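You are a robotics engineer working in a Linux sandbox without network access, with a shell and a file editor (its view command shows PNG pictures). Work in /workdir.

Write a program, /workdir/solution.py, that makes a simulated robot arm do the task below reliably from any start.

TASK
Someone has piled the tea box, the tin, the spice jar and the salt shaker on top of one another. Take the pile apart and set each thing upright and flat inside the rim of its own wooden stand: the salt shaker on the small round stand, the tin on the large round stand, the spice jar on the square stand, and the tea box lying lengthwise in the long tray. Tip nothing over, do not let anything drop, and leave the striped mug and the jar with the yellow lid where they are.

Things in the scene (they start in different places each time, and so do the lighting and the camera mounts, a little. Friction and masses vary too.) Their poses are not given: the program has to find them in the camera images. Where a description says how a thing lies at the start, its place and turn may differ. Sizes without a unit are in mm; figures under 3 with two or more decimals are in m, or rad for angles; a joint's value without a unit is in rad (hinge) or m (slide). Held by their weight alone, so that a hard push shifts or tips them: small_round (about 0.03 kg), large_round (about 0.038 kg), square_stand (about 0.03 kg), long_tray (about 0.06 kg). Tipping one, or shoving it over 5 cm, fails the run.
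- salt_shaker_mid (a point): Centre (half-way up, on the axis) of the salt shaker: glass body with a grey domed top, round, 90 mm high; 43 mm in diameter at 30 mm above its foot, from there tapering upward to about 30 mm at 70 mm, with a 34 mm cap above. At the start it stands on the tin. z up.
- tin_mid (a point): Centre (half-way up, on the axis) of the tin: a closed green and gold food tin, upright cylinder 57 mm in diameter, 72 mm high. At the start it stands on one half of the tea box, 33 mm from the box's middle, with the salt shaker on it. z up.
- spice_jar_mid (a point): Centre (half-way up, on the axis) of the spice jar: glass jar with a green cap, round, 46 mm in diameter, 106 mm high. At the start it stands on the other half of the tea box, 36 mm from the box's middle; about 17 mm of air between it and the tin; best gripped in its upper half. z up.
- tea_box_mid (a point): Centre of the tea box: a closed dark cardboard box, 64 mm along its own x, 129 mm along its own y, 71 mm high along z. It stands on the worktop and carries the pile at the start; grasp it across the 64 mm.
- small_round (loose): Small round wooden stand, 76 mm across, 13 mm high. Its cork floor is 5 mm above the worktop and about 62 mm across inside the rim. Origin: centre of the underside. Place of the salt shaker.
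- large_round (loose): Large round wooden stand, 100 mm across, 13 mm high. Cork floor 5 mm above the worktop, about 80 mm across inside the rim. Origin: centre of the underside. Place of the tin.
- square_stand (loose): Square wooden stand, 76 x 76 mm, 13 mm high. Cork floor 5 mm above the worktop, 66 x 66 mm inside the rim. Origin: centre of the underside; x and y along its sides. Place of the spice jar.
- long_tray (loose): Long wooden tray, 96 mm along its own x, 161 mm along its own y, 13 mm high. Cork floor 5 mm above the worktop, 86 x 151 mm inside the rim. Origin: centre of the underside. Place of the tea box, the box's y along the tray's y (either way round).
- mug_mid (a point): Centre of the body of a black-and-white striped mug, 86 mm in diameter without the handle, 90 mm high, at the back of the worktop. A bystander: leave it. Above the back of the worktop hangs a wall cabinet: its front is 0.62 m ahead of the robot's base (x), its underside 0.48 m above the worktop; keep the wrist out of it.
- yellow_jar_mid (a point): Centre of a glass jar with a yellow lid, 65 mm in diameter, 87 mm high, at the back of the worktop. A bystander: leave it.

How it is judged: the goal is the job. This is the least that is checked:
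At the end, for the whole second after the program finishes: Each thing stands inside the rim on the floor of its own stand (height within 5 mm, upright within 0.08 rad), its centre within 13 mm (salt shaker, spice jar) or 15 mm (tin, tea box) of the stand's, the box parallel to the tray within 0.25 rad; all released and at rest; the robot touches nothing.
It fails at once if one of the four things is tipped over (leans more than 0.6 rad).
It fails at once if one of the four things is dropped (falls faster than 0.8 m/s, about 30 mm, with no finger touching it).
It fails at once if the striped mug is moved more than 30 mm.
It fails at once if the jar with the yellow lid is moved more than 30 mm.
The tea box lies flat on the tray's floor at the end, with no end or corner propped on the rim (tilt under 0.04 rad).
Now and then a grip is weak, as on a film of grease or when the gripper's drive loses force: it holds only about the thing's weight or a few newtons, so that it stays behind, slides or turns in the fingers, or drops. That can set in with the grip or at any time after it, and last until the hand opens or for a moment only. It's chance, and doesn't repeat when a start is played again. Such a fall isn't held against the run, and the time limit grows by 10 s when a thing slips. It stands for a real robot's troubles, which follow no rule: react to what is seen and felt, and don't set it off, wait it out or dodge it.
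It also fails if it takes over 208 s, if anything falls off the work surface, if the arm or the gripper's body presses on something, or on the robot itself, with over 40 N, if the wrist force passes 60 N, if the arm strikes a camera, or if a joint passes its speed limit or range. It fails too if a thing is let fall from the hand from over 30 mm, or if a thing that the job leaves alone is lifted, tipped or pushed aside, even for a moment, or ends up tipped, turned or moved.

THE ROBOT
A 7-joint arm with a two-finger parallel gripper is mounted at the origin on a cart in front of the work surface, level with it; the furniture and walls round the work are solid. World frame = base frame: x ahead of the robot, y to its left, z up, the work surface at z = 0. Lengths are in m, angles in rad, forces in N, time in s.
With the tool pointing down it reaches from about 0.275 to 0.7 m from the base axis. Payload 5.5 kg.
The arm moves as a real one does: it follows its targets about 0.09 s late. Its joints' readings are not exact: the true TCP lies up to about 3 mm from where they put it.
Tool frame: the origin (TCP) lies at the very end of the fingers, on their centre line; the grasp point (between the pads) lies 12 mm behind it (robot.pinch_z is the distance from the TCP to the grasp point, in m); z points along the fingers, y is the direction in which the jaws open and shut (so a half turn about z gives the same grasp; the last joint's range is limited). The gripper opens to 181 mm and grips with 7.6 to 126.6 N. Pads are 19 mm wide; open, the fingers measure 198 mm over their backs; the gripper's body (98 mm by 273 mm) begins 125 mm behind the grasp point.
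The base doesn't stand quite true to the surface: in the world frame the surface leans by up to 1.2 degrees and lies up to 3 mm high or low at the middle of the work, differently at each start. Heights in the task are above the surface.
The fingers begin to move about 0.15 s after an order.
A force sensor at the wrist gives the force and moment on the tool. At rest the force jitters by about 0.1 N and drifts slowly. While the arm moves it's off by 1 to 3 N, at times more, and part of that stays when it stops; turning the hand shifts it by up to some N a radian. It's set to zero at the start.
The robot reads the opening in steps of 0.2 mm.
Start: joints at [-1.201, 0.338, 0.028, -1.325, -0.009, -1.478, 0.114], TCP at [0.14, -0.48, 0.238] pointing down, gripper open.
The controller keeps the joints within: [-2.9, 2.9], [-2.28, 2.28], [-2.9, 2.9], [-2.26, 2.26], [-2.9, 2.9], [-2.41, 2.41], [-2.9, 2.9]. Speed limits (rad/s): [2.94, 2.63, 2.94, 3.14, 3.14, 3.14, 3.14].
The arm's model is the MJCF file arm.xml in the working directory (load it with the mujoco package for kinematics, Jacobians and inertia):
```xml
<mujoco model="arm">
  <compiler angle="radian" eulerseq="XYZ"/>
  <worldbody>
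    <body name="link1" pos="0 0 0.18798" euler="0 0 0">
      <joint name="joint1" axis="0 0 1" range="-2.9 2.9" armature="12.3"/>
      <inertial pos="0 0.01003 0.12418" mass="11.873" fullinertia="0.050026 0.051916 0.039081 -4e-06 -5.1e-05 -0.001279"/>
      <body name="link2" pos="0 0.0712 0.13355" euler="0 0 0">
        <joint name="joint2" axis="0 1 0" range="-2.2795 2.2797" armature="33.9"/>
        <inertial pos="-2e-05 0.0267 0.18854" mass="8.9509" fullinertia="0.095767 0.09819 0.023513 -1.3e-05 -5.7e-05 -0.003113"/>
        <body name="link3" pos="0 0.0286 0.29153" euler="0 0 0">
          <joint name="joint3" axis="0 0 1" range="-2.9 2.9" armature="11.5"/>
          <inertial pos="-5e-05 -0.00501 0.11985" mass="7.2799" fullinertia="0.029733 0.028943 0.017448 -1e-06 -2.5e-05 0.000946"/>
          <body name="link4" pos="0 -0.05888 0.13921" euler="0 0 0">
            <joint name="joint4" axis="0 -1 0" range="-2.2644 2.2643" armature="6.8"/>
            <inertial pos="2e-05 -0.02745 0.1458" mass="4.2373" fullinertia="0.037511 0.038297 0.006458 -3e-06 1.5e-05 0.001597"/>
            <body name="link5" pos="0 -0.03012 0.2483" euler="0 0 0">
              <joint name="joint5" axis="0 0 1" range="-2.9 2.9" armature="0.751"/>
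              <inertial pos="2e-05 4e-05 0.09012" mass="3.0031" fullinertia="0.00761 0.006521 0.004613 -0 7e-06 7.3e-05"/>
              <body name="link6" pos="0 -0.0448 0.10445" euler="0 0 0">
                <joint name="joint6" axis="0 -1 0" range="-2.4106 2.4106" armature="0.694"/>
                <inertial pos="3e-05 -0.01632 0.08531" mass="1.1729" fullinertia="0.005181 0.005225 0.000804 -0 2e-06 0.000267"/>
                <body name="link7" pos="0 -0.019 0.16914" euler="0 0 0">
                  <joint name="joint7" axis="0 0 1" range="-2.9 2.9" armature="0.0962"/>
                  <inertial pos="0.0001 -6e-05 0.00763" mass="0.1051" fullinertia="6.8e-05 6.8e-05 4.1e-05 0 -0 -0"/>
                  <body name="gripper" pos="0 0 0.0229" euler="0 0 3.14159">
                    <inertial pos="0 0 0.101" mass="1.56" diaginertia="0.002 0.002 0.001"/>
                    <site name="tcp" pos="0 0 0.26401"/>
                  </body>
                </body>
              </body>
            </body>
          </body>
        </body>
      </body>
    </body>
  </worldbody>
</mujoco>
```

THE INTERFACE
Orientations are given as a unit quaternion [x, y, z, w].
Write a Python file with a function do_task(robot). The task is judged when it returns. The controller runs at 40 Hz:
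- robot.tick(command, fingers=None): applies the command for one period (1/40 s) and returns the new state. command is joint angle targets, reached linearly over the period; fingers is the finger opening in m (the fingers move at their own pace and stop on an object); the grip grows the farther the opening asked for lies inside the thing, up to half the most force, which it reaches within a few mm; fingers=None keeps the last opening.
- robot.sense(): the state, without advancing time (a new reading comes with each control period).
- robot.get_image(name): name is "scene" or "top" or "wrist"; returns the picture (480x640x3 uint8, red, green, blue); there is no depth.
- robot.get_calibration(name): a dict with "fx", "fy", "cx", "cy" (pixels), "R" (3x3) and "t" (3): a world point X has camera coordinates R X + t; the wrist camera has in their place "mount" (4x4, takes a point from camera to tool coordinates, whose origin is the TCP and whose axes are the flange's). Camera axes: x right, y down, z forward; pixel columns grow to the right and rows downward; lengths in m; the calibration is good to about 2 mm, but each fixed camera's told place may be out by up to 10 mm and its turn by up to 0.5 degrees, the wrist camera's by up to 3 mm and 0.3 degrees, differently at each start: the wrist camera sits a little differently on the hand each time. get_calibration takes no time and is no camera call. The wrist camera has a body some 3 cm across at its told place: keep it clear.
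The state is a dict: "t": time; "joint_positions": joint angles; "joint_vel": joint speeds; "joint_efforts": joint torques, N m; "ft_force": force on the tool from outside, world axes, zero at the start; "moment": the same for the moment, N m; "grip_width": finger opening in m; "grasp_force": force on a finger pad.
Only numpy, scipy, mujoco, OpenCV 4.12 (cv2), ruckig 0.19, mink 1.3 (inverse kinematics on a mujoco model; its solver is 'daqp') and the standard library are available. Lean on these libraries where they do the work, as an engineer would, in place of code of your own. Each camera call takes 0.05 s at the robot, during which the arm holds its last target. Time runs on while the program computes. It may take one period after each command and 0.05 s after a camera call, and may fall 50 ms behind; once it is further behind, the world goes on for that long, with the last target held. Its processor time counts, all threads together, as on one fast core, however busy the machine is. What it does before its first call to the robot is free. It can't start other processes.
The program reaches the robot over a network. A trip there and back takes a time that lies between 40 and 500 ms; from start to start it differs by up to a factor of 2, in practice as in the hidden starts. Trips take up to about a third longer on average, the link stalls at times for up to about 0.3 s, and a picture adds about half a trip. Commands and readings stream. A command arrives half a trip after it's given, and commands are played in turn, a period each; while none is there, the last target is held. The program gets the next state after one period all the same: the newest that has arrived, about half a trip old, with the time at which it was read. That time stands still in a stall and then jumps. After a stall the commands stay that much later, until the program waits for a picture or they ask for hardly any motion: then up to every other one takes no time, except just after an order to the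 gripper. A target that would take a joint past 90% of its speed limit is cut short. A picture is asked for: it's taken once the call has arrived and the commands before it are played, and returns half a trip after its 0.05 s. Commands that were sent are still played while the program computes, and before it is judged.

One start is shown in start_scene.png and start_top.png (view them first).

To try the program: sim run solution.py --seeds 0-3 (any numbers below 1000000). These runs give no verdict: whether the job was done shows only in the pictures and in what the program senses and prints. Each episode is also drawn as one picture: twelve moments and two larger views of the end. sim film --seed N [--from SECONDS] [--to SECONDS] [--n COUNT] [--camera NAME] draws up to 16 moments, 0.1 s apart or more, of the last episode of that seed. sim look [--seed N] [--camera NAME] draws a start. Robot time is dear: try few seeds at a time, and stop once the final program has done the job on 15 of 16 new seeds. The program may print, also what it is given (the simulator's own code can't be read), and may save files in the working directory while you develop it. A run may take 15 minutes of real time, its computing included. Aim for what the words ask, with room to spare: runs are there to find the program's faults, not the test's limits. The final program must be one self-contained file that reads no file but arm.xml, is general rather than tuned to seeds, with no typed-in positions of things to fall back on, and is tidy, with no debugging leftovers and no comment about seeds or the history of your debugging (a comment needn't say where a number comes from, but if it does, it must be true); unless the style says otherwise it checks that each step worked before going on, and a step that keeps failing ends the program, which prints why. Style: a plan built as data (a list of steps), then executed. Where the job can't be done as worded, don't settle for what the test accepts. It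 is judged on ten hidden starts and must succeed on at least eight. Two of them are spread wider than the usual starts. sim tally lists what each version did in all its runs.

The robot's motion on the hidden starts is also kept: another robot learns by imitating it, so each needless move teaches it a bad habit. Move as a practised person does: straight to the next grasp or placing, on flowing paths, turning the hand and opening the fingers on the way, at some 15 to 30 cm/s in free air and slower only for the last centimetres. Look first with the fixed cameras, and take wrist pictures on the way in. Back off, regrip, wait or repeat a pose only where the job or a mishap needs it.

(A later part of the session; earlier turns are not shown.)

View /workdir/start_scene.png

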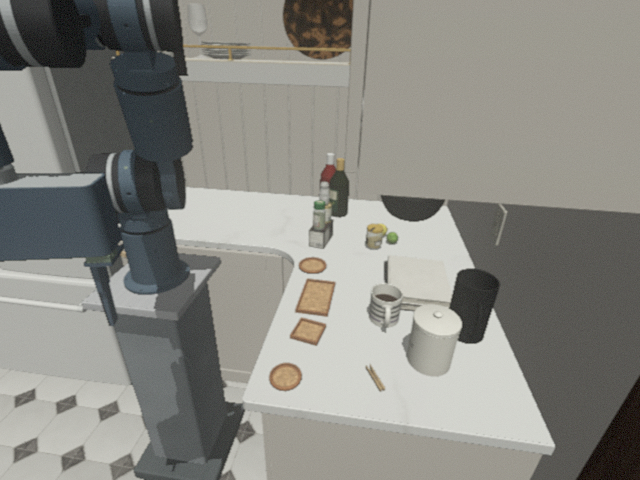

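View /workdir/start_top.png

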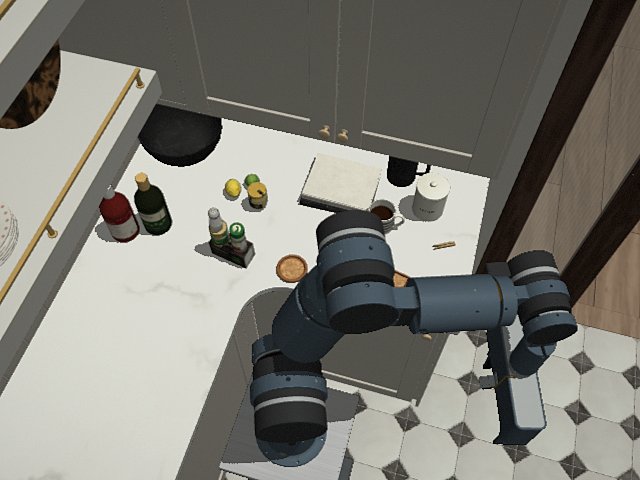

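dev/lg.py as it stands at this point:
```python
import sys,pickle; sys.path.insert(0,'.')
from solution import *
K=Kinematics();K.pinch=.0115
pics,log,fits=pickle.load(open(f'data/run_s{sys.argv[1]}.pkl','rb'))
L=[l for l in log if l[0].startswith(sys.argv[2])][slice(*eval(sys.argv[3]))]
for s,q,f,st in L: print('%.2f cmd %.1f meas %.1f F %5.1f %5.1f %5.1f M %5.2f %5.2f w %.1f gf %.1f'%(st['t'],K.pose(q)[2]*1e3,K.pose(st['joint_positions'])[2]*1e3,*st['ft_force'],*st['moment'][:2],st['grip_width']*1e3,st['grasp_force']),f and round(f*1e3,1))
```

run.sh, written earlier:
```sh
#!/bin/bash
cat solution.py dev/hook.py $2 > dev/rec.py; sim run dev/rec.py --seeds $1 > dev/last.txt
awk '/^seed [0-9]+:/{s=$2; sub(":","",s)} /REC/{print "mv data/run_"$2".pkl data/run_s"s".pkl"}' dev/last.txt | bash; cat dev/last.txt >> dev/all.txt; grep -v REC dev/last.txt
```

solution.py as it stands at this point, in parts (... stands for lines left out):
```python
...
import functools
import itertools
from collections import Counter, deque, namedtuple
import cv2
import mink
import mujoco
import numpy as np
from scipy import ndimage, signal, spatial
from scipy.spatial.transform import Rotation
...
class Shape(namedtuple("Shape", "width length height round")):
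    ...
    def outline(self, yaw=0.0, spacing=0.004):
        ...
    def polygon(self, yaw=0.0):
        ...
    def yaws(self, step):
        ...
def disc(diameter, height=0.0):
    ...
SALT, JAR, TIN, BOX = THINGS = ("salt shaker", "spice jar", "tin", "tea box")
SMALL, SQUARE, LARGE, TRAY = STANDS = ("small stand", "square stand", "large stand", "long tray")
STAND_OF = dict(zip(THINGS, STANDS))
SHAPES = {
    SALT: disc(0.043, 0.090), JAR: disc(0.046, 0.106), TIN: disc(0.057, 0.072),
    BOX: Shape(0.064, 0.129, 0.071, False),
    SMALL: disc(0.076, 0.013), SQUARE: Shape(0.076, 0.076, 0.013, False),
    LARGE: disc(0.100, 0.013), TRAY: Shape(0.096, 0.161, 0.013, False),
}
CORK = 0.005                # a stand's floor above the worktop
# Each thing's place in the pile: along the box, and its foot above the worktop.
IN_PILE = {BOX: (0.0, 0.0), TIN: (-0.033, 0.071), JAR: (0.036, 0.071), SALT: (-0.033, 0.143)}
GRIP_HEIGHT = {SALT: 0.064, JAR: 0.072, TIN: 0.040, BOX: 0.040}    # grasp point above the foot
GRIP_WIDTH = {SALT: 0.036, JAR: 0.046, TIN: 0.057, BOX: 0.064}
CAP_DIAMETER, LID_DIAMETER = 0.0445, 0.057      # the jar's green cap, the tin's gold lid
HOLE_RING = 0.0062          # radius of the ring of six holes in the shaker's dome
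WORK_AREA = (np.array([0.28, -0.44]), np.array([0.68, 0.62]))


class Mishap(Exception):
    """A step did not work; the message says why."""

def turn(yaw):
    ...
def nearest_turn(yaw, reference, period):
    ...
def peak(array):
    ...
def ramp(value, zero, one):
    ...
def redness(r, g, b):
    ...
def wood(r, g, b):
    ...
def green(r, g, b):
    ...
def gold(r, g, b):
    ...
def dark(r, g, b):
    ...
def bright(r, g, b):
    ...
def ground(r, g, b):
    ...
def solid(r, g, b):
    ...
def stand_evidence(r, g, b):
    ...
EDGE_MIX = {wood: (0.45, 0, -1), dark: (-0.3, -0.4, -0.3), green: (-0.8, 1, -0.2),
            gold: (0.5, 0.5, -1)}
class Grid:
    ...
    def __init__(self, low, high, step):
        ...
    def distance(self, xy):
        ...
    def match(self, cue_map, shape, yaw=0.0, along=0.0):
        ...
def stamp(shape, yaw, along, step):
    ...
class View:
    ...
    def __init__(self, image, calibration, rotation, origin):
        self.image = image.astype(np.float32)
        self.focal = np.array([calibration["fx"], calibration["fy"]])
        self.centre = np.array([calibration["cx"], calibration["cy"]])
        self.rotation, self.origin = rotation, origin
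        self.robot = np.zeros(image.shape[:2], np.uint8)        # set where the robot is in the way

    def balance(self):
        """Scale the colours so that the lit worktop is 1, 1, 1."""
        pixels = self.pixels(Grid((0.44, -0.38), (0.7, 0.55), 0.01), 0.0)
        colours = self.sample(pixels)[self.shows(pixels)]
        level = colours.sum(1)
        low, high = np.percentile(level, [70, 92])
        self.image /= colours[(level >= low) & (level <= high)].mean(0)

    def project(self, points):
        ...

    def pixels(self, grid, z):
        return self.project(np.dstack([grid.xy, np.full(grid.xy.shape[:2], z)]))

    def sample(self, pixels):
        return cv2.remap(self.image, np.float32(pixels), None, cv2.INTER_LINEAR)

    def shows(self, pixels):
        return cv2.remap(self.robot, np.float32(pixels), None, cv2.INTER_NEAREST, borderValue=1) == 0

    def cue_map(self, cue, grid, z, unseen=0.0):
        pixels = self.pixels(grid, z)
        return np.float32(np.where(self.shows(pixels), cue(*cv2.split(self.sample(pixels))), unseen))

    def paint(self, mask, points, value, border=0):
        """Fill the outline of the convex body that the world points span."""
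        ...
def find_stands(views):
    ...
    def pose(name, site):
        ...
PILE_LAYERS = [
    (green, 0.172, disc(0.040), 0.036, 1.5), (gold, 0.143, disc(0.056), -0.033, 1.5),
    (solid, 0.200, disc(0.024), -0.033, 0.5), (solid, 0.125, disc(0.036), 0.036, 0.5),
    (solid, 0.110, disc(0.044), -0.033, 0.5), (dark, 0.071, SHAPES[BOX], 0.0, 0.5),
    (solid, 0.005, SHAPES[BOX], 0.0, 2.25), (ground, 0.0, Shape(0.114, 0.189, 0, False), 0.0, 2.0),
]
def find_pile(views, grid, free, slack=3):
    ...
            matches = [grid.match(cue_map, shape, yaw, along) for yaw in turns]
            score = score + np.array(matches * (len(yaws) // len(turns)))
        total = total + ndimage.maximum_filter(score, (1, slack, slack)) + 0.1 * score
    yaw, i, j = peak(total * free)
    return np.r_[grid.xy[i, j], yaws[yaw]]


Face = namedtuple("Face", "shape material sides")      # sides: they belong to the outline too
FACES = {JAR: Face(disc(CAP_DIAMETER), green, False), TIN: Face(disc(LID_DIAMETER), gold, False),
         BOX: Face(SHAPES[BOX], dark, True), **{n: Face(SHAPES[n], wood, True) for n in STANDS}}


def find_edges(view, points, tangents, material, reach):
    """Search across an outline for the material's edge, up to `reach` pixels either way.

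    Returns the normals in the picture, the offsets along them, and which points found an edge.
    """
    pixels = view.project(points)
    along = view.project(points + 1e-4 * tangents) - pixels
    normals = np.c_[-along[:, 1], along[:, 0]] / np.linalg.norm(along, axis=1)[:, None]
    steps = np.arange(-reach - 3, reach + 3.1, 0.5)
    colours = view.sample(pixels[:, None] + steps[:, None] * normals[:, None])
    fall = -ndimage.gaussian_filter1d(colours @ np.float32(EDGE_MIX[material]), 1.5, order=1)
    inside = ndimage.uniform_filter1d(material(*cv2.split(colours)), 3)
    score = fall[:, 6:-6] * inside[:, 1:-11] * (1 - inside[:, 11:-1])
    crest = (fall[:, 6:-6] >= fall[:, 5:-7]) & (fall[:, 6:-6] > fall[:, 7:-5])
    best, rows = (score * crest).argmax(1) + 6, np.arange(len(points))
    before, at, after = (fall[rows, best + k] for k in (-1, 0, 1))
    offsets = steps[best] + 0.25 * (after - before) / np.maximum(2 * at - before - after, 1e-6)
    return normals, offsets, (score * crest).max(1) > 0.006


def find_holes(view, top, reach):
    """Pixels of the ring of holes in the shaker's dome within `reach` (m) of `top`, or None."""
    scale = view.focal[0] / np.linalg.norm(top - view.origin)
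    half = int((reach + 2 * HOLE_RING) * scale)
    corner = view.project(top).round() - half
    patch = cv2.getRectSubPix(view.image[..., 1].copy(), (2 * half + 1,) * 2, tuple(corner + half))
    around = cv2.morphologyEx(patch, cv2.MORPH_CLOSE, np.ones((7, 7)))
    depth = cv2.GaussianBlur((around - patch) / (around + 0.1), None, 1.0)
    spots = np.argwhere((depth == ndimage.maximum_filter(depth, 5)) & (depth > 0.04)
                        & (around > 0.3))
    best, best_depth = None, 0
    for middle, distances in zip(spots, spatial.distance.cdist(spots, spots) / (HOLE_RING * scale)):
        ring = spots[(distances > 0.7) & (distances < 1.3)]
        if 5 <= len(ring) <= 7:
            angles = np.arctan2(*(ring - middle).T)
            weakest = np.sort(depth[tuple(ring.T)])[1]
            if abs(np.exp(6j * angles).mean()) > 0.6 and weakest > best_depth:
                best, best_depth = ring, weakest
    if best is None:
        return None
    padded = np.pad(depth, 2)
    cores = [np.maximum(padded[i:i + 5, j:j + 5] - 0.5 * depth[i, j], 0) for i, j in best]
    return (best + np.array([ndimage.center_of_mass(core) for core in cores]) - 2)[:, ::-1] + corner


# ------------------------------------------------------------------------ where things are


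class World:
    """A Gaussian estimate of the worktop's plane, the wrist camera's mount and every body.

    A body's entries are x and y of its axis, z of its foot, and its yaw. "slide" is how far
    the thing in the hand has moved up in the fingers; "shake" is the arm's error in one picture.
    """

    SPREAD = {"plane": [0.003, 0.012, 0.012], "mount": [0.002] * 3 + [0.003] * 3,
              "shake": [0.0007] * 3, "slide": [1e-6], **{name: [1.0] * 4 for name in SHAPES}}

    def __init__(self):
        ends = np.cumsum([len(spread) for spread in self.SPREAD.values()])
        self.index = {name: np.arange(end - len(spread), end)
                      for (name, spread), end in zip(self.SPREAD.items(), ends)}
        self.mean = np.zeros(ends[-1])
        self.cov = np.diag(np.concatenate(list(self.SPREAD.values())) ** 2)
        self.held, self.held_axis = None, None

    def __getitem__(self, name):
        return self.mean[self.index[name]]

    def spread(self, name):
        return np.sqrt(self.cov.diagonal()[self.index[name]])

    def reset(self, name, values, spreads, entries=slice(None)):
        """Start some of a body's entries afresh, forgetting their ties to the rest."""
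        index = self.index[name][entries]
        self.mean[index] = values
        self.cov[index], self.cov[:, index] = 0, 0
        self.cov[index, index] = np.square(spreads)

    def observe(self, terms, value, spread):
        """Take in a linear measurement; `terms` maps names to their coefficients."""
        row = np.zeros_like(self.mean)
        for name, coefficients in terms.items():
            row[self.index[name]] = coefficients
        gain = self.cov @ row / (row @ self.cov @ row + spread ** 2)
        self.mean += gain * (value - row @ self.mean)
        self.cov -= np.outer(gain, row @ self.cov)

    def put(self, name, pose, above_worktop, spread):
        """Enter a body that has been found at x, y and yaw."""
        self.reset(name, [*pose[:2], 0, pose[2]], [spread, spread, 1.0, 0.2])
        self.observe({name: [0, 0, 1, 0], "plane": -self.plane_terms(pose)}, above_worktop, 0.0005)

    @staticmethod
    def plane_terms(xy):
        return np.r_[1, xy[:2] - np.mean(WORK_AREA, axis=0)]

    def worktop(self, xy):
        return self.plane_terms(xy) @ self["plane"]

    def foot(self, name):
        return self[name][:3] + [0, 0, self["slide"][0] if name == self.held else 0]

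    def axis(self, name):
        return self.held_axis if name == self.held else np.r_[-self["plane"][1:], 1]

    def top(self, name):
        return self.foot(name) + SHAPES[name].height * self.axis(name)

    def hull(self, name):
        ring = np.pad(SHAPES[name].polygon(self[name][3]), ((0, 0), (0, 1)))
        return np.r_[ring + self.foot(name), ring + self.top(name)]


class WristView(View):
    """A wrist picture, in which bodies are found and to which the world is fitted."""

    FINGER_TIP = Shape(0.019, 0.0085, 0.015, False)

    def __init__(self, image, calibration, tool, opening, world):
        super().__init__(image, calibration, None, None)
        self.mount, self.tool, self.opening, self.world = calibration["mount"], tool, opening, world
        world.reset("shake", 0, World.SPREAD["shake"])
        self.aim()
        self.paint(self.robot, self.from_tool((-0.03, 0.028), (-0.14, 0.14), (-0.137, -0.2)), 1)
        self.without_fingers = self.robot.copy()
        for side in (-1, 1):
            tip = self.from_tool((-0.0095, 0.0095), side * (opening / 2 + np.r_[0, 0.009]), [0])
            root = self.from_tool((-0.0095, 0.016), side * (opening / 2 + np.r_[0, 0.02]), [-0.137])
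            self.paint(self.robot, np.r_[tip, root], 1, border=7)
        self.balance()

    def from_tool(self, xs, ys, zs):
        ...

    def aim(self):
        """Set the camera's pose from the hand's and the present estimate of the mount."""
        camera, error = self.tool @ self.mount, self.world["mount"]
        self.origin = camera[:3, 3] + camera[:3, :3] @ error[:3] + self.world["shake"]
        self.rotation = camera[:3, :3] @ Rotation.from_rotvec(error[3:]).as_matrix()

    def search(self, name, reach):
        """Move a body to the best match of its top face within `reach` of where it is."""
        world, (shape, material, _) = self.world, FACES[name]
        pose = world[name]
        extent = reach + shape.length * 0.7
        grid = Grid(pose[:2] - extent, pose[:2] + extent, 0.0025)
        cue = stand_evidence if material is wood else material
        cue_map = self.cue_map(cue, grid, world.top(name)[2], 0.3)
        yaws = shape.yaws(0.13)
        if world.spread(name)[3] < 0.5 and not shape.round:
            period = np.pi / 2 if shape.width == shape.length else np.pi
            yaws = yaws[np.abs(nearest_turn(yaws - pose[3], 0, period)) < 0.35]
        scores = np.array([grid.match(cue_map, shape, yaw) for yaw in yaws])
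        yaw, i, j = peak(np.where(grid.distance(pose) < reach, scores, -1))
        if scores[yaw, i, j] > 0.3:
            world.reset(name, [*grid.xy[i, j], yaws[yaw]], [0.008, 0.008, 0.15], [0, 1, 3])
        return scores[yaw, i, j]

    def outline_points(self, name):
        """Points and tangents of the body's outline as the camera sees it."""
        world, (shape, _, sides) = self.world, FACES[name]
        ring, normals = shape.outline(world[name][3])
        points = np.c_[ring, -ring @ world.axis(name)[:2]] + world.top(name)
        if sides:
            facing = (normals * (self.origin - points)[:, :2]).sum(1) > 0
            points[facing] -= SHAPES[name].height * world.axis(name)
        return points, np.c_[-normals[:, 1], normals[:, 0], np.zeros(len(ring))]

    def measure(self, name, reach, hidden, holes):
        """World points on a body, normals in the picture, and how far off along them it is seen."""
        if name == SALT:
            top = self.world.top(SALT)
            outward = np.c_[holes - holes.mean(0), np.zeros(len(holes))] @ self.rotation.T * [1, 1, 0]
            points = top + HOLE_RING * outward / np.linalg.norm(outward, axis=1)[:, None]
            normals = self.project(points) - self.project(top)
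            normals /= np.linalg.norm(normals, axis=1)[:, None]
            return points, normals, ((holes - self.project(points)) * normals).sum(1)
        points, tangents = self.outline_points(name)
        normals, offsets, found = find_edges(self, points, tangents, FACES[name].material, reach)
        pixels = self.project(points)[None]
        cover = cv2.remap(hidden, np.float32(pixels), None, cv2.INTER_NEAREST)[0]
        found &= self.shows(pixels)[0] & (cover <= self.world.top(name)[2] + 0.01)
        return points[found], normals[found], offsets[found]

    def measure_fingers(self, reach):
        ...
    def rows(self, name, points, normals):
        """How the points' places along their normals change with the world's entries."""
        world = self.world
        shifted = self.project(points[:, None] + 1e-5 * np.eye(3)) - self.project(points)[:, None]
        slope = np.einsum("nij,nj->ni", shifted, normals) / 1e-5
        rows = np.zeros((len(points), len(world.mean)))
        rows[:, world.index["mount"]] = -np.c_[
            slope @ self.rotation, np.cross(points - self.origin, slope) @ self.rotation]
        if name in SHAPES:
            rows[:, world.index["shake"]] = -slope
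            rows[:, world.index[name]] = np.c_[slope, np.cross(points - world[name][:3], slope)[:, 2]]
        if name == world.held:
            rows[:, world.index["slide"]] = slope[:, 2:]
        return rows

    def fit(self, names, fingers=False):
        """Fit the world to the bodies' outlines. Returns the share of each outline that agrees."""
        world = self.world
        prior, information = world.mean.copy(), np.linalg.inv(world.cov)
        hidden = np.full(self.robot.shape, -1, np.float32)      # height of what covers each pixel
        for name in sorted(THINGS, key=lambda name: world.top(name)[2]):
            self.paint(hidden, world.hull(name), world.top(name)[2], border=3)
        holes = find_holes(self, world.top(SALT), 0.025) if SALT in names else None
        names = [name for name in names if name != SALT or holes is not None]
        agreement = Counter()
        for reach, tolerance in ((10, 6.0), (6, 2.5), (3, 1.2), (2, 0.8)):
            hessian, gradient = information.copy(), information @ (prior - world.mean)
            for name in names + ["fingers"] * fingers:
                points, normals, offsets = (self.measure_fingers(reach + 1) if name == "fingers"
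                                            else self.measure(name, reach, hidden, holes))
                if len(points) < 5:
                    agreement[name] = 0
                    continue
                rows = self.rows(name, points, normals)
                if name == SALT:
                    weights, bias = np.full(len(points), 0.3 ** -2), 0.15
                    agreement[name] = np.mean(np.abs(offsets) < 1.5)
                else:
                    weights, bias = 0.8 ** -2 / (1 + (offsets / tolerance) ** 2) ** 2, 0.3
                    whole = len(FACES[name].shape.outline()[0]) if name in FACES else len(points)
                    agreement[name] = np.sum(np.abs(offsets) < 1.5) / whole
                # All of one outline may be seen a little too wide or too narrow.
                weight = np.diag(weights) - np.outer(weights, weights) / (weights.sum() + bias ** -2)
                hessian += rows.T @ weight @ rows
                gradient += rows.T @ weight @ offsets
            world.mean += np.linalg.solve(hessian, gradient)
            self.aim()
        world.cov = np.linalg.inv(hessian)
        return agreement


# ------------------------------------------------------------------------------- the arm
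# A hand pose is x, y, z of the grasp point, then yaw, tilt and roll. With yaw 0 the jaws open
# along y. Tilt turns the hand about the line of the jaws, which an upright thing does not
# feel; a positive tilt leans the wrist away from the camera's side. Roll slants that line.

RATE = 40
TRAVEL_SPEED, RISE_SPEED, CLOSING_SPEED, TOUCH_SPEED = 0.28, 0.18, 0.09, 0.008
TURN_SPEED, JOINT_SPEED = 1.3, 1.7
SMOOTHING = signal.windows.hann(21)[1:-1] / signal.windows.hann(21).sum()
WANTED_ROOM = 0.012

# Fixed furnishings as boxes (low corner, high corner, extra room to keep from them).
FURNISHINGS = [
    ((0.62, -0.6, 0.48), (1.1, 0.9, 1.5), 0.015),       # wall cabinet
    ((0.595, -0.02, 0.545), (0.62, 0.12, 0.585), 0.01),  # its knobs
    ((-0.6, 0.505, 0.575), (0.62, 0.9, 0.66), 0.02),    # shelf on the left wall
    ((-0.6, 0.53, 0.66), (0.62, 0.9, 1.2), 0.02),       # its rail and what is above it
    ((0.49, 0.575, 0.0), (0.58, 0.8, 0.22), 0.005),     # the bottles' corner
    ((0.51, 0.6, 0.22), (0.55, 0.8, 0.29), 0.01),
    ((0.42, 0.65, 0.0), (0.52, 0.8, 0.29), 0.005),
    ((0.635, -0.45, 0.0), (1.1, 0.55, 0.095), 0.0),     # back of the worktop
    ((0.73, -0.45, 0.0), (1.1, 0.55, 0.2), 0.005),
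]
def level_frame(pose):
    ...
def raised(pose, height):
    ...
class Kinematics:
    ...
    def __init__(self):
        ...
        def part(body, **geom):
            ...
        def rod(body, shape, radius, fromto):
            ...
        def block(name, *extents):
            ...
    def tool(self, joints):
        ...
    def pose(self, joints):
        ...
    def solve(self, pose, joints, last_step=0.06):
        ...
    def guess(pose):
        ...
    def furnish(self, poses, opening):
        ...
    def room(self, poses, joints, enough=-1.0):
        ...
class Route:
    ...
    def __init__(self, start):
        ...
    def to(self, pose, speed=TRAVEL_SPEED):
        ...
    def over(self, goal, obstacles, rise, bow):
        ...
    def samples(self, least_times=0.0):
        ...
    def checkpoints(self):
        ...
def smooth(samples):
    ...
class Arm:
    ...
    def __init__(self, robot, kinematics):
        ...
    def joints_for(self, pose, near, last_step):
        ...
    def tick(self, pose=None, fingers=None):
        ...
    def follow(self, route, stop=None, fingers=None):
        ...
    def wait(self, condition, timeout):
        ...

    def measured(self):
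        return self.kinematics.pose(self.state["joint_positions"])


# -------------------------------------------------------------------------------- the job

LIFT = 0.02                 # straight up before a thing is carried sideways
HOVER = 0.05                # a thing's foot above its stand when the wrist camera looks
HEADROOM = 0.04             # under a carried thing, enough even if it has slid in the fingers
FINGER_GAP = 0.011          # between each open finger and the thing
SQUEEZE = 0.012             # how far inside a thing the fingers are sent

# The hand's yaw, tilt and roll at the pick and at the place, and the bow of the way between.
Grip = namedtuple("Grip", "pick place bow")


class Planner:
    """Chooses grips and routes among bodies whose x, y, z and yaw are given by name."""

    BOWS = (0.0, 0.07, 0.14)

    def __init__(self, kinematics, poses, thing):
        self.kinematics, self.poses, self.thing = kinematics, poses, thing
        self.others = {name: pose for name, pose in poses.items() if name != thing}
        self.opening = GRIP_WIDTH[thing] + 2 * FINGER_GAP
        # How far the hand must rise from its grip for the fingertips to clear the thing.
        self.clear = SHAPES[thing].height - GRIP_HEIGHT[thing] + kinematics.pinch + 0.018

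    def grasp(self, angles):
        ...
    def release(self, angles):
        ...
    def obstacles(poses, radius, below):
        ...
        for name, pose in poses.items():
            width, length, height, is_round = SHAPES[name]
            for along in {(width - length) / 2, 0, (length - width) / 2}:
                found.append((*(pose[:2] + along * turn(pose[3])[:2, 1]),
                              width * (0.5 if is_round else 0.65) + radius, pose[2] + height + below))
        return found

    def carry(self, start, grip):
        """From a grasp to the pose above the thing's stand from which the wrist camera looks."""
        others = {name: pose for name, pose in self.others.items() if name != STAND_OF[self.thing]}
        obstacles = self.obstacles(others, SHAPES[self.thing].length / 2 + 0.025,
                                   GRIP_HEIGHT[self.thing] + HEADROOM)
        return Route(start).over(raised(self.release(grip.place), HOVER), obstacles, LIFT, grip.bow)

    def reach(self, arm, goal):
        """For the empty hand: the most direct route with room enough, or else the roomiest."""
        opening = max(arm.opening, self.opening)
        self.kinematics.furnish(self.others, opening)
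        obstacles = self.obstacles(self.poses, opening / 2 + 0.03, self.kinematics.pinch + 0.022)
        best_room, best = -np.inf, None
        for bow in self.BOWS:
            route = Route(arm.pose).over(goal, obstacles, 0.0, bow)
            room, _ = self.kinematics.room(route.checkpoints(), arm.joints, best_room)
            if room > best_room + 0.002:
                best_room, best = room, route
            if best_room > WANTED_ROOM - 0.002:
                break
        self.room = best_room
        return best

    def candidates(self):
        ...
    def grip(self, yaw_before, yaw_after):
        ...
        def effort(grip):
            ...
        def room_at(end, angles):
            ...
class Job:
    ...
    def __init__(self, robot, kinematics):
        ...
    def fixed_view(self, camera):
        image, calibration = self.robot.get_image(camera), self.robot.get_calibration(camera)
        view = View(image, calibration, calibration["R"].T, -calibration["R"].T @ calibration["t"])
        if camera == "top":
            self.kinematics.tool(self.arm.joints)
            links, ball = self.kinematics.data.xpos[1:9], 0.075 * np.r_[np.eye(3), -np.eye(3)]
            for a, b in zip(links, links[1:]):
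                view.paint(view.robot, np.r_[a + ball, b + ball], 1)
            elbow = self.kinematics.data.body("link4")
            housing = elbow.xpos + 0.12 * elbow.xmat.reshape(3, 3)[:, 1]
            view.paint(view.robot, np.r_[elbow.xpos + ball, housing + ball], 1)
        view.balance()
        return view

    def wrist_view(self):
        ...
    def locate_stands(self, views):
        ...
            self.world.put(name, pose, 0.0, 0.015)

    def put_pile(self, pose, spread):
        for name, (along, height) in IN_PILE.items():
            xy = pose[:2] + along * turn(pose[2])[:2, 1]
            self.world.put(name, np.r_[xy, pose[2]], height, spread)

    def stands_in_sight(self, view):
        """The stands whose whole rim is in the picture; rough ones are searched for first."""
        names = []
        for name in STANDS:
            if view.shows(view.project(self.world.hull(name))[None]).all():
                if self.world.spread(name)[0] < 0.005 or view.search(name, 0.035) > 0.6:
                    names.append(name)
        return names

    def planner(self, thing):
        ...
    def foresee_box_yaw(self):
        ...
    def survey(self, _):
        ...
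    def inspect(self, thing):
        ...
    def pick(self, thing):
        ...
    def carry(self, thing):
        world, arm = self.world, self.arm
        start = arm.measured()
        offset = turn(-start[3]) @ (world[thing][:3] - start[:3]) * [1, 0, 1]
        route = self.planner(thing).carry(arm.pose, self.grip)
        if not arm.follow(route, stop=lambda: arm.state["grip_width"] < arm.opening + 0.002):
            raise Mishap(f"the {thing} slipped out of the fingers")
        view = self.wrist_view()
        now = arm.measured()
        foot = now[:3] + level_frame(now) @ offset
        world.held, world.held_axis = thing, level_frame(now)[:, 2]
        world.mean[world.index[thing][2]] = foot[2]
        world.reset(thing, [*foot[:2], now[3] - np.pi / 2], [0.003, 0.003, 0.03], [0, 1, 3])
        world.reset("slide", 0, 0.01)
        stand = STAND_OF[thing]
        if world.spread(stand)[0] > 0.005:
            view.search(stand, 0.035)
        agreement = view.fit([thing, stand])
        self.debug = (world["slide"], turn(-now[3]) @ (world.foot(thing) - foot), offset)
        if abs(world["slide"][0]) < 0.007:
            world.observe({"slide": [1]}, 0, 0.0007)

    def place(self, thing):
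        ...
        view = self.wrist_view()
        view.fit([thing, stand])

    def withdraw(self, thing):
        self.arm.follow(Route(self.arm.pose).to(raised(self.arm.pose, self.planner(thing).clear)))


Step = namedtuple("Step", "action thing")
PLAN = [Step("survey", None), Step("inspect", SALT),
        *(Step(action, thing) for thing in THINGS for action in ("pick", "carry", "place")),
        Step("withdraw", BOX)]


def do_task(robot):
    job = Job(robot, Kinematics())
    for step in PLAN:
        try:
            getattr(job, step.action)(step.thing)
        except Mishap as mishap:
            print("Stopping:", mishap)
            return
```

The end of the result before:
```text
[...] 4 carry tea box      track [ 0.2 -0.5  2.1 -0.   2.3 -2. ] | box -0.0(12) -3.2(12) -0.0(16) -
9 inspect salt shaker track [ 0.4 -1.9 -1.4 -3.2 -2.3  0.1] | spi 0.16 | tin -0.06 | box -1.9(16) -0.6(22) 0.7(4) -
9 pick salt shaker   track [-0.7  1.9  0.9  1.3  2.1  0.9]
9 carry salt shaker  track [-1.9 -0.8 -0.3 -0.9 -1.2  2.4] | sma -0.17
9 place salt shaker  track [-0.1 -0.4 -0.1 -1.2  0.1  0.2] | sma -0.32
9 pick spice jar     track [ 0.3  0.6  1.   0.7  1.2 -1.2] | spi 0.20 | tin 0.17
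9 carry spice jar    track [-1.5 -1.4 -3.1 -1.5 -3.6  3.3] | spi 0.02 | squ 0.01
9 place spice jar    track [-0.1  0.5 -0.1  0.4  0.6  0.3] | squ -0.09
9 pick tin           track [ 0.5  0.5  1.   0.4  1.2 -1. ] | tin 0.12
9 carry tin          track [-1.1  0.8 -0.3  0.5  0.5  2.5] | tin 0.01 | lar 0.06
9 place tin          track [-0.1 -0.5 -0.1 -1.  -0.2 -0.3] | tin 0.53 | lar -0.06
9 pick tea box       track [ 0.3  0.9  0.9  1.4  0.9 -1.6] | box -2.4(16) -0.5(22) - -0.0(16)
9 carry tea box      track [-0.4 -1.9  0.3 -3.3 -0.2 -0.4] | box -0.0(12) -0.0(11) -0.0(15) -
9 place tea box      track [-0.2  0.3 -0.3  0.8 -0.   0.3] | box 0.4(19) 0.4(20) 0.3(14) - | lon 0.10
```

```bash
cd /workdir; python dev/lg.py 9 'pick salt' '0,None,3' | awk '{print $1,$14,$17}' | tr '\n' ';'; python - <<'E'
s=open('solution.py').read()
def rep(a,b,n=1):
    global s
    assert s.count(a)>=1,a
    s=s.replace(a,b)
rep("GRIP_HEIGHT = {SALT: 0.064,","GRIP_HEIGHT = {SALT: 0.070,")
rep("GRIP_WIDTH = {SALT: 0.036,","GRIP_WIDTH = {SALT: 0.034,")
rep("CAP_DIAMETER, LID_DIAMETER = 0.0445, 0.057      # the jar's green cap, the tin's gold lid\n","")
rep("HOLE_RING = 0.0062 ","HOLE_RING = 0.00612")
a=s.index('Face = namedtuple');b=s.index('def find_edges')
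s=s[:a]+'''# Each body's top as the camera sees it; `sides` if its sides are of the same material.
Face = namedtuple("Face", "shape material sides")
FACES = {
    JAR: Face(disc(0.0447), green, False), TIN: Face(disc(0.0573), gold, False),
    BOX: Face(Shape(0.061, 0.128, 0, False), dark, True),
    SMALL: Face(disc(0.0757), wood, True), LARGE: Face(disc(0.0997), wood, True),
    SQUARE: Face(SHAPES[SQUARE], wood, True), TRAY: Face(SHAPES[TRAY], wood, True),
}


'''+s[b:]
rep('''    def balance(self):
        """Scale the colours so that the lit worktop is 1, 1, 1."""
        pixels = self.pixels(Grid((0.44, -0.38), (0.7, 0.55), 0.01), 0.0)
''','''    def balance(self, pixels):
        """Scale the colours so that the lit worktop, a good part of the pixels, is 1, 1, 1."""
''')
rep("        view.balance()\n","        view.balance(view.pixels(Grid((0.44, -0.38), (0.7, 0.55), 0.01), 0.0))\n")
rep('''A body's entries are x and y of its axis, z of its foot, and its yaw. "slide" is how far
    the thing in the hand has moved up in the fingers; "shake" is the arm's error in one picture.''','''A body's entries are x, y and z of the middle of its foot, and its yaw. "slip" is how far the
    held thing has moved up, and turned, in the fingers; "shake" is the arm's error in one picture.''')
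rep('"slide": [1e-6]','"slip": [1e-6] * 2')
rep("self.held, self.held_axis = None, None","self.held, self.hand = None, None       # the held thing, and the hand's level frame")
a=s.index('    def foot(self, name)');b=s.index('class WristView')
s=s[:a]+'''    def lean(self, name):
        """The rotation that takes a body from plumb upright to how it stands or hangs."""
        if name != self.held:
            return Rotation.from_rotvec([self["plane"][2], -self["plane"][1], 0]).as_matrix()
        slant = np.cross([0, 0, 1], self.hand[:, 2])
        return Rotation.from_rotvec(slant + self["slip"][1] * self.hand[:, 1]).as_matrix()

    def foot(self, name):
        if name != self.held:
            return self[name][:3]
        swing = GRIP_HEIGHT[name] * (self.hand[:, 2] - self.lean(name)[:, 2])
        return self[name][:3] + self["slip"][0] * self.hand[:, 2] + swing

    def top(self, name):
        return self.foot(name) + SHAPES[name].height * self.lean(name)[:, 2]

    def hull(self, name):
        ring = SHAPES[name].polygon(self[name][3]) @ self.lean(name)[:, :2].T
        return np.r_[ring + self.foot(name), ring + self.top(name)]


'''+s[b:]
rep('''    FINGER_TIP = Shape(0.019, 0.0085, 0.015, False)

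''','')
rep("        self.balance()\n","        self.balance(np.mgrid[4:640:8, 4:400:8].T)\n")
rep('''        points = np.c_[ring, -ring @ world.axis(name)[:2]] + world.top(name)
''','''        lean = world.lean(name)
        points = ring @ lean[:, :2].T + world.top(name)
''')
rep("SHAPES[name].height * world.axis(name)","SHAPES[name].height * lean[:, 2]")
rep('''        found &= self.shows(pixels)[0] & (cover <= self.world.top(name)[2] + 0.01)
''','''        # The camera looks between the fingers, so they cannot hide what is between them.
        between = np.abs((points - self.tool[:3, 3]) @ self.tool[:3, 1]) < self.opening / 2 + 0.002
        found &= self.shows(pixels)[0] | (between & self.shows(pixels, self.palm)[0])
        found &= cover <= self.world.top(name)[2] + 0.01
''')
rep("self.without_fingers = self.robot.copy()","self.palm = self.robot.copy()")
rep('''    def shows(self, pixels):
        return cv2.remap(self.robot, np.float32(pixels), None, cv2.INTER_NEAREST, borderValue=1) == 0''','''    def shows(self, pixels, mask=None):
        mask = self.robot if mask is None else mask
        return cv2.remap(mask, np.float32(pixels), None, cv2.INTER_NEAREST, borderValue=1) == 0''')
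rep('''            rows[:, world.index["slide"]] = slope[:, 2:]''','''            _, jaws, up = world.hand.T
            lever = points - world[name][:3] - GRIP_HEIGHT[name] * up
            rows[:, world.index["slip"]] = np.c_[slope @ up, np.cross(lever, slope) @ jaws]''')
rep('''        for reach, tolerance in ((10, 6.0), (6, 2.5), (3, 1.2), (2, 0.8)):
''','''        # Search no farther than a body may be off, so as not to take another edge for its own.
        farthest = {name: 3 + 2500 * world.spread(name)[:2].max() + 12 * (name == world.held)
                    for name in names}
        for reach, tolerance in ((16, 8.0), (8, 3.0), (4, 1.5), (2, 0.8)):
''')
rep('''(self.measure_fingers(reach + 1) if name == "fingers"
                                            else self.measure(name, reach, hidden, holes))''','''(
                    self.measure_fingers(reach) if name == "fingers"
                    else self.measure(name, min(reach, int(farthest[name])), hidden, holes))''')
rep("TRAVEL_SPEED, RISE_SPEED, CLOSING_SPEED, TOUCH_SPEED = 0.28, 0.18, 0.09, 0.008","TRAVEL_SPEED, RISE_SPEED, CLOSING_SPEED, TOUCH_SPEED = 0.28, 0.18, 0.1, 0.04")
rep("LIFT = 0.02                 # straight up before a thing is carried sideways\n","")
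rep("SQUEEZE = 0.012             # how far inside a thing the fingers are sent\n","""SQUEEZE = 0.012             # how far inside a thing the fingers are sent
EASE = 0.0006               # opening the firm grip by this much leaves about a sixth of its force
PRESS = 0.004               # how far the eased hand goes on past the expected touch
MEASURED = 0.004            # a body whose place is known better than this has been measured
""")
a=s.index('    def carry(self, start, grip)');b=s.index('    def reach(self, arm')
s=s[:a]+'''    def carry_obstacles(self):
        others = {name: pose for name, pose in self.others.items() if name != STAND_OF[self.thing]}
        return self.obstacles(others, SHAPES[self.thing].length / 2 + 0.025,
                              GRIP_HEIGHT[self.thing] + HEADROOM)

    def carry(self, start, grip):
        """From a grasp to the pose by the thing's stand from which the wrist camera looks.

        The fingers leave as if the thing might stay behind: straight up until they would clear it.
        """
        goal, obstacles = raised(self.release(grip.place), HOVER), self.carry_obstacles()
        goal[:2] -= self.short * turn(goal[3])[:2, 0]
        goal[2] = max([goal[2]] + [height for x, y, radius, height in obstacles
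                                   if np.hypot(*(goal[:2] - [x, y])) < radius - 0.015])
        own_place = (*start[:2], SHAPES[self.thing].length / 2 + 0.04, start[2] + self.clear)
        return Route(start).over(goal, obstacles + [own_place], self.clear, grip.bow)

'''+s[b:]
rep('''    def __init__(self, kinematics, poses, thing):
        self.kinematics, self.poses, self.thing = kinematics, poses, thing
''','''    def __init__(self, kinematics, poses, thing, stand_measured=True):
        self.kinematics, self.poses, self.thing = kinematics, poses, thing
        # A stand still to be measured is looked at from short of it, or the thing would hide it.
        self.short = 0.0 if stand_measured else 0.07
''')
a=s.index('    def stands_in_sight');b=s.index('Step = namedtuple')
s=s[:a]+'''    def measured(self, name):
        return self.world.spread(name)[:2].max() < MEASURED

    def stands_in_sight(self, view):
        """The stands that are mostly in the picture; those not yet measured are searched for."""
        names, cover = [], view.robot.copy()
        for thing in THINGS:
            view.paint(cover, self.world.hull(thing), 1)
        for name in STANDS:
            if view.shows(view.project(view.outline_points(name)[0])[None], cover).mean() > 0.75:
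                if self.measured(name) or view.search(name, 0.035, cover) > 0.5:
                    names.append(name)
        return names

    def look(self, xy, height, thing):
        """Bring the open hand to where its camera sees well round a point, and take a picture."""
        pose = np.array([min(xy[0] - 0.085, 0.47), min(xy[1], 0.3), height, 0.0, 0.25, 0.0])
        if pose[0] < 0.41:      # close to the base the elbow cannot fold enough for the tilt
            pose[[0, 4]] = max(xy[0] - 0.04, 0.33), 0.1
        self.arm.follow(self.planner(thing).reach(self.arm, pose))
        return self.wrist_view()

    def look_in_hand(self, thing):
        """A wrist picture, with the held thing entered where the hand has taken it."""
        view, world, now = self.wrist_view(), self.world, self.arm.measured()
        world.held, world.hand = thing, level_frame(now)
        foot = now[:3] + world.hand @ self.in_hand
        world.mean[world.index[thing][2]] = foot[2]
        world.reset(thing, [*foot[:2], now[3] - np.pi / 2], [0.001, 0.001, 0.01], [0, 1, 3])
        world.reset("slip", world["slip"], [0.015, 0.1])
        return view

    def planner(self, thing):
        return Planner(self.kinematics, {name: self.world[name] for name in SHAPES}, thing,
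                       self.measured(STAND_OF[thing]))

    def lost(self):
        return self.arm.state["grip_width"] < self.width - SQUEEZE + 0.003

    # ---- steps

    def survey(self, _):
        """Find the stands and the pile roughly, with the fixed cameras."""
        self.fixed_views = [self.fixed_view("scene"), self.fixed_view("top")]
        self.locate_stands(self.fixed_views)
        grid = Grid(*WORK_AREA, 0.008)
        free = (grid.xy[..., 0] > 0.33) & (grid.xy[..., 0] < 0.62) & (grid.xy[..., 1] < 0.55)
        for name in STANDS:
            free &= grid.distance(self.world[name]) > 0.07
        self.put_pile(find_pile(self.fixed_views, grid, free), 0.02)
        poses = {name: self.world[name if name in (BOX, *STANDS) else STAND_OF[name]] for name in SHAPES}
        self.box_yaw = Planner(self.kinematics, poses, BOX).grip(0.0, None).pick[0]

    def scan(self, thing):
        """On the way to the pile, measure the stands that will be out of sight from there."""
        world = self.world
        passed = [world[name][:2] for name in STANDS if world[name][1] < world[BOX][1] - 0.39]
        if passed:
            view = self.look(np.mean(passed, axis=0) + [0, 0.1], LOOK_HEIGHT, thing)
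            view.fit(self.stands_in_sight(view), fingers=True)

    def inspect(self, thing):
        """Measure the pile, and the stands round it, with the wrist camera."""
        world = self.world
        view = self.look(world[BOX][:2] - [0, 0.08], LOOK_HEIGHT, thing)
        if not self.stands_certain:
            self.locate_stands(self.fixed_views + [view])
        if view.search(JAR, 0.11) < 0.4:
            raise Mishap("the pile is not where the fixed cameras showed it")
        grid = Grid(world[JAR][:2] - 0.11, world[JAR][:2] + 0.11, 0.0025)
        lid = grid.match(view.cue_map(gold, grid, world.top(TIN)[2]), FACES[TIN].shape)
        beside_jar = np.abs(grid.distance(world[JAR]) - (IN_PILE[JAR][0] - IN_PILE[TIN][0])) < 0.004
        axis = world[JAR][:2] - grid.xy[peak(lid * beside_jar)]
        yaw = np.arctan2(-axis[0], axis[1])
        self.put_pile(np.r_[world[JAR][:2] - IN_PILE[JAR][0] * turn(yaw)[:2, 1], yaw], 0.005)
        agreement = view.fit(list(THINGS) + self.stands_in_sight(view), fingers=True)
        for name in (SALT, JAR, TIN):
            if agreement[name] < 0.2:
                raise Mishap(f"the {name} cannot be made out in the pile")

    def pick(self, thing):
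        world, arm, planner = self.world, self.arm, self.planner(thing)
        self.grip = planner.grip(arm.pose[3], None if thing == BOX else self.box_yaw)
        grasp = planner.grasp(self.grip.pick)
        route = planner.reach(arm, raised(grasp, planner.clear))
        route.to(raised(grasp, 0.02), RISE_SPEED).to(grasp, CLOSING_SPEED)
        arm.follow(route, fingers=lambda _: planner.opening)
        arm.tick(fingers=GRIP_WIDTH[thing] - SQUEEZE)
        view = self.wrist_view()        # taken before the fingers start to move
        view.fit([name for name in THINGS if np.linalg.norm((world[name] - world[thing])[:2]) < 0.08])
        firm = arm.wait(lambda: arm.state["grasp_force"] > 40, 1.2)
        self.width, now = arm.state["grip_width"], arm.measured()
        if not firm or abs(self.width - GRIP_WIDTH[thing]) > 0.007:
            raise Mishap(f"the fingers did not close firmly on the {thing}")
        self.in_hand = turn(-now[3]) @ (world[thing][:3] - now[:3]) * [1, 0, 1]

    def carry(self, thing):
        """Take the thing to its stand, and see how it now sits in the fingers."""
        world, arm, stand = self.world, self.arm, STAND_OF[thing]
        if not arm.follow(self.planner(thing).carry(arm.pose, self.grip), stop=self.lost):
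            raise Mishap(f"the {thing} slipped out of the fingers")
        view = self.look_in_hand(thing)
        if self.lost():
            raise Mishap(f"the {thing} slipped out of the fingers")
        stands = self.stands_in_sight(view)
        if not self.measured(stand) and stand not in stands:
            view.search(stand, 0.035)
        view.fit(list({thing, stand, *stands}))
        self.debug = (world["slip"], world.spread("slip"), self.in_hand)
        if abs(world["slip"][0]) < 0.005 and abs(world["slip"][1]) < 0.1:
            world.observe({"slip": [1, 0]}, 0, 0.0007)
            world.observe({"slip": [0, 1]}, 0, 0.003)

    def place(self, thing):
        """Lower the thing with an eased grip, in which it slides up once it has touched."""
        world, arm, stand = self.world, self.arm, STAND_OF[thing]
        now, hanging = arm.measured(), arm.state["ft_force"][2]
        spin = 0 if SHAPES[thing].round else nearest_turn(world[stand][3] - world[thing][3], 0, np.pi)
        pitch = world["slip"][1]
        foot = Rotation.from_rotvec(-pitch * world.hand[:, 1]).apply(world.foot(thing) - now[:3])
        goal = now + [0, 0, 0, spin, pitch, 0]
        goal[:3] = world[stand][:3] + [0, 0, CORK] - turn(spin) @ foot
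        route = Route(arm.pose)
        if np.linalg.norm((goal - now)[:2]) > 0.025:
            route.over(raised(goal, 0.035), self.planner(thing).carry_obstacles(), 0.0, 0.0)
        else:
            route.to(raised(goal, 0.03), RISE_SPEED)
        route.to(raised(goal, 0.01), CLOSING_SPEED).to(raised(goal, -PRESS), TOUCH_SPEED)
        eased, firm = arm.state["grip_width"] + EASE, arm.opening
        arm.follow(route, fingers=lambda pose: eased if pose[2] < goal[2] + 0.016 else firm)
        view = self.look_in_hand(thing)
        for _ in range(3):
            if arm.wait(lambda: arm.state["ft_force"][2] > hanging + 2.0, 0.3):
                break
            arm.follow(Route(arm.pose).to(raised(arm.pose, -0.003), TOUCH_SPEED))
        agreement = view.fit(list({thing, stand, *self.stands_in_sight(view)}))
        self.debug = (goal[2], (world.foot(thing) - world[stand][:3]) * 1e3, world["slip"], arm.state["ft_force"][2] - hanging, arm.state["grasp_force"])
        pose = np.r_[world.foot(thing)[:2], world[thing][3]]
        world.held = None
        world.reset("slip", 0, 1e-6)
        world.put(thing, pose, CORK, 0.002)
        arm.tick(fingers=GRIP_WIDTH[thing] + 2 * FINGER_GAP)
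        arm.wait(lambda: False, 0.25)

    def withdraw(self, thing):
        self.arm.follow(Route(self.arm.pose).to(raised(self.arm.pose, self.planner(thing).clear + 0.02)))


'''+s[b:]
rep("HOVER = 0.05 ","LOOK_HEIGHT = 0.33           # of the grasp point when the wrist camera takes a wide look\nHOVER = 0.05 ")
rep('Step("inspect", SALT),','Step("scan", SALT), Step("inspect", SALT),')
rep("def search(self, name, reach):","def search(self, name, reach, cover=None):")
rep("world.top(name)[2], 0.3)","world.top(name)[2], 0.3, cover)")
rep("def cue_map(self, cue, grid, z, unseen=0.0):","def cue_map(self, cue, grid, z, unseen=0.0, mask=None):")
rep("np.where(self.shows(pixels), cue(","np.where(self.shows(pixels, mask), cue(")
rep("""            view.search(stand, 0.035)
        view.fit(""","""            cover = view.robot.copy()
            view.paint(cover, world.hull(thing), 1)
            view.search(stand, 0.035, cover)
        view.fit(""")
rep('''            print("Stopping:", mishap)
''','''            print("Stopping:", mishap)
            job.arm.wait(lambda: False, 1.5); job.wrist_view(); job.fixed_view("top"); job.fixed_view("scene")
''')
open('solution.py','w').write(s)
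E
sed -i 's/w.held_axis/w.hand/g; s/(.survey.,/("survey","scan",/' dev/hook.py; sed -i 's/W.held_axis/W.hand/' dev/ov.py
cat >> dev/hook.py <<'E'
_pl=Job.place
def _pl2(self,th):
    n=len(_R.log); h=self.arm.state['ft_force'][2]; _pl(self,th)
    L=[(self.kinematics.pose(l[3]['joint_positions'])[2],l[3]['ft_force'][2]-h,l[3]['grasp_force']) for l in _R.log[n:]]
    c=[z for z,f,g in L if f>5]
    print('        touch at %s peak %.1f'%('%.1f'%((c[0]-self.debug[0])*1e3) if c else None,max(f for z,f,g in L)))
Job.place=_pl2
E
bash dev/run.sh 4,9,6,20
```

```text
4.67 130.1 58.0;4.72 130.1 None;4.80 130.1 None;4.85 130.1 None;4.96 130.1 None;5.04 124.0 None;5.11 111.6 None;5.19 94.0 None;5.25 81.2 None;5.33 64.2 None;5.38 60.3 None;5.48 58.2 None;5.58 58.0 None;5.62 58.0 None;5.70 58.0 None;5.78 58.0 None;6.16 53.3 None;6.22 42.9 None;seed 4: ran (36.51 s, 0.18 s of it while the program computed)
  peaks (forces smoothed over 0.04 s; joint_speed as a share of its limit): {'wrist_N': 44.22, 'joint_speed': 0.51}
  printed:
      0.0 survey None  
      0.0 scan salt shaker  
            fit sal 1.00 spi 0.92 tin 0.32 tea 0.46 sma 0.98 squ 1.00 lar 0.67 fin 0.96
      0.0 inspect salt shaker [ 0.5359  0.0278 -0.0047  0.3789] plane [-0.0043  0.0017  0.0062] mount [-0.0018  0.0012 -0.0003 -0.0011  0.0006  0.0032] 
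            fit sal 0.67 spi 0.00 tin 0.05 tea 0.00
      3.9 pick salt shaker [-0.4   0.25  0.   -0.4   0.25  0.    0.  ] w 0.0335 F 63 
            fit sal 0.71 squ 1.00 sma 0.37
      6.0 carry salt shaker  (array([0.0025, 0.0628]), array([0.003, 0.044]), array([-0.0007, -0.    , -0.067 ]))
            fit sal 1.00 squ 0.95 sma 0.38
      8.7 place salt shaker off [-3.3  -0.62  5.17 -1.97] (np.float64(0.07370527280495548), array([-3.3012, -0.6215,  2.1302]), array([-0.0027,  0.0975]), np.float64(43.385250779257), 20.043562323735387)
            touch at -0.8 peak 43.5
            fit spi 1.00 tin 1.00 tea 0.19
     10.7 pick spice jar [-0.8   0.25  0.   -0.8   0.25  0.    0.07] w 0.0456 F 63 
            fit squ 0.39 spi 1.00
     14.1 carry spice jar  (array([-0.0012, -0.025 ]), array([0.0018, 0.0273]), array([ 0.0009, -0.    , -0.0744]))
            fit squ 0.42 sma 0.30 spi 1.00
     16.8 place spice jar off [ 3.28  0.01  5.01 -2.7 ] (np.float64(0.0811704312090995), array([3.2793, 0.0132, 2.7434]), array([ 0.0003, -0.0104]), np.float64(6.9208655523795155), 3.8435281941737287)
            touch at -3.4 peak 7.0
            fit tin 0.82 tea 0.14
     18.8 pick tin [-0.8   0.25  0.   -0.8   0.25  0.    0.  ] w 0.0566 F 63 
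            fit tin 0.52 lar 0.40
     21.6 carry tin  (array([ 0.0002, -0.0304]), array([0.0015, 0.0348]), array([ 0.0007, -0.    , -0.0411]))
            fit tin 0.35 lar 0.45
     23.8 place tin off [ 2.19 -1.38  5.38 -2.37] (np.float64(0.042114169468045866), array([ 2.1892, -1.3753,  8.7249]), array([ 0.0066, -0.0394]), np.float64(10.633102020893023), 3.9789142180234194)
            touch at -3.5 peak 10.7
            fit tea 0.63
     25.7 pick tea box [-1.19  0.3   0.    1.29  0.3  -0.    0.  ] w 0.0638 F 63 
            fit lon 0.57 tea 0.48
     28.3 carry tea box  (array([-0.0015,  0.009 ]), array([0.0015, 0.0188]), array([-0.0001, -0.    , -0.0405]))
            fit lon 0.12 tea 0.46
     31.7 place tea box off [-2.    0.32  4.75 -3.14] (np.float64(0.04088886584507665), array([-1.996 ,  0.3165,  7.8369]), array([0.0071, 0.0448]), np.float64(3.1027357750879228), 0.42791783809661865)
            touch at None peak 3.1
     33.8 withdraw tea box  
seed 9: stopped at 12.02 s: the force at the wrist passed 60 N (12.02 s, 0.23 s of it while the program computed)
  peaks (forces smoothed over 0.04 s; joint_speed as a share of its limit): {'wrist_N': 60.41, 'joint_speed': 0.4}
  printed:
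      0.0 survey None  
            fit sma 1.00 lar 1.00 lon 1.00 fin 1.00
      0.0 scan salt shaker  
            fit sal 1.00 spi 1.00 tin 0.58 tea 0.55 squ 1.00 lon 1.00 fin 0.93
      3.5 inspect salt shaker [ 0.4043  0.3803 -0.0043  2.8884] plane [-0.0052  0.0017  0.0032] mount [-0.0006  0.0009  0.0029  0.0002 -0.0051  0.0039] 
            fit sal 1.00 spi 0.00 tin 0.22 tea 0.06
      5.5 pick salt shaker [0.8  0.25 0.   0.8  0.25 0.   0.  ] w 0.0328 F 63 
            fit sma 0.42 lon 0.80 sal 1.00
      7.6 carry salt shaker  (array([-0.0044, -0.0698]), array([0.0034, 0.0564]), array([-0.0009, -0.    , -0.0718]))
     10.8 place salt shaker off [-3.86 -2.69 52.86 -0.78] 
seed 6: stopped at 12.22 s: the force at the wrist passed 60 N (12.22 s, 0.14 s of it while the program computed)
  peaks (forces smoothed over 0.04 s; joint_speed as a share of its limit): {'wrist_N': 62.04, 'joint_speed': 0.3}
  printed:
      0.0 survey None  
            fit sma 1.00 lar 1.00 lon 1.00 fin 0.96
      0.0 scan salt shaker  
            fit sal 1.00 spi 0.45 tin 0.57 tea 0.53 squ 1.00 lon 0.60 fin 1.00
      3.4 inspect salt shaker [ 0.5679  0.4015 -0.0021 -0.0407] plane [-0.0068 -0.0051  0.0162] mount [-0.0009  0.0002  0.0038  0.0021 -0.0037  0.004 ] 
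            fit sal 1.00 spi 0.72 tin 0.23 tea 0.18
      5.9 pick salt shaker [0.4 0.4 0.  0.4 0.4 0.  0. ] w 0.0334 F 64 
            fit sma 0.20 sal 1.00
      7.8 carry salt shaker  (array([-0.0013,  0.0315]), array([0.0034, 0.0517]), array([-0.0004, -0.    , -0.0725]))
     11.1 place salt shaker off [ 0.77  0.21 51.79 -1.16] 
seed 20: stopped at 13.22 s: the force at the wrist passed 60 N (13.22 s, 0.28 s of it while the program computed)
  peaks (forces smoothed over 0.04 s; joint_speed as a share of its limit): {'wrist_N': 60.07, 'joint_speed': 0.44}
  printed:
      0.0 survey None  
            fit sma 1.00 lar 1.00 lon 1.00 fin 1.00
      0.0 scan salt shaker  
            fit sal 1.00 spi 0.60 tin 0.32 tea 0.41 squ 1.00 fin 1.00
      3.5 inspect salt shaker [ 0.5163  0.4365 -0.0064  2.8163] plane [-0.0067 -0.0042  0.0014] mount [-0.0017  0.0002  0.0027  0.0004  0.0012  0.0015] 
            fit sal 1.00 spi 0.00 tin 0.23 tea 0.00
      5.8 pick salt shaker [0.8 0.4 0.  0.8 0.4 0.  0. ] w 0.0324 F 63 
            fit sal 1.00 lon 1.00 sma 0.20
      8.1 carry salt shaker  (array([-0.0029,  0.0534]), array([0.0036, 0.055 ]), array([ 0.0011,  0.    , -0.074 ]))
     11.9 place salt shaker off [ 2.04  2.35 48.48 -0.78] 
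seed 4 drawn, picture: /workdir/pics/film_49_4.png
seed 6 drawn, picture: /workdir/pics/film_49_6.png
seed 9 drawn, picture: /workdir/pics/film_49_9.png
seed 20 drawn, picture: /workdir/pics/film_49_20.png
4 run
```

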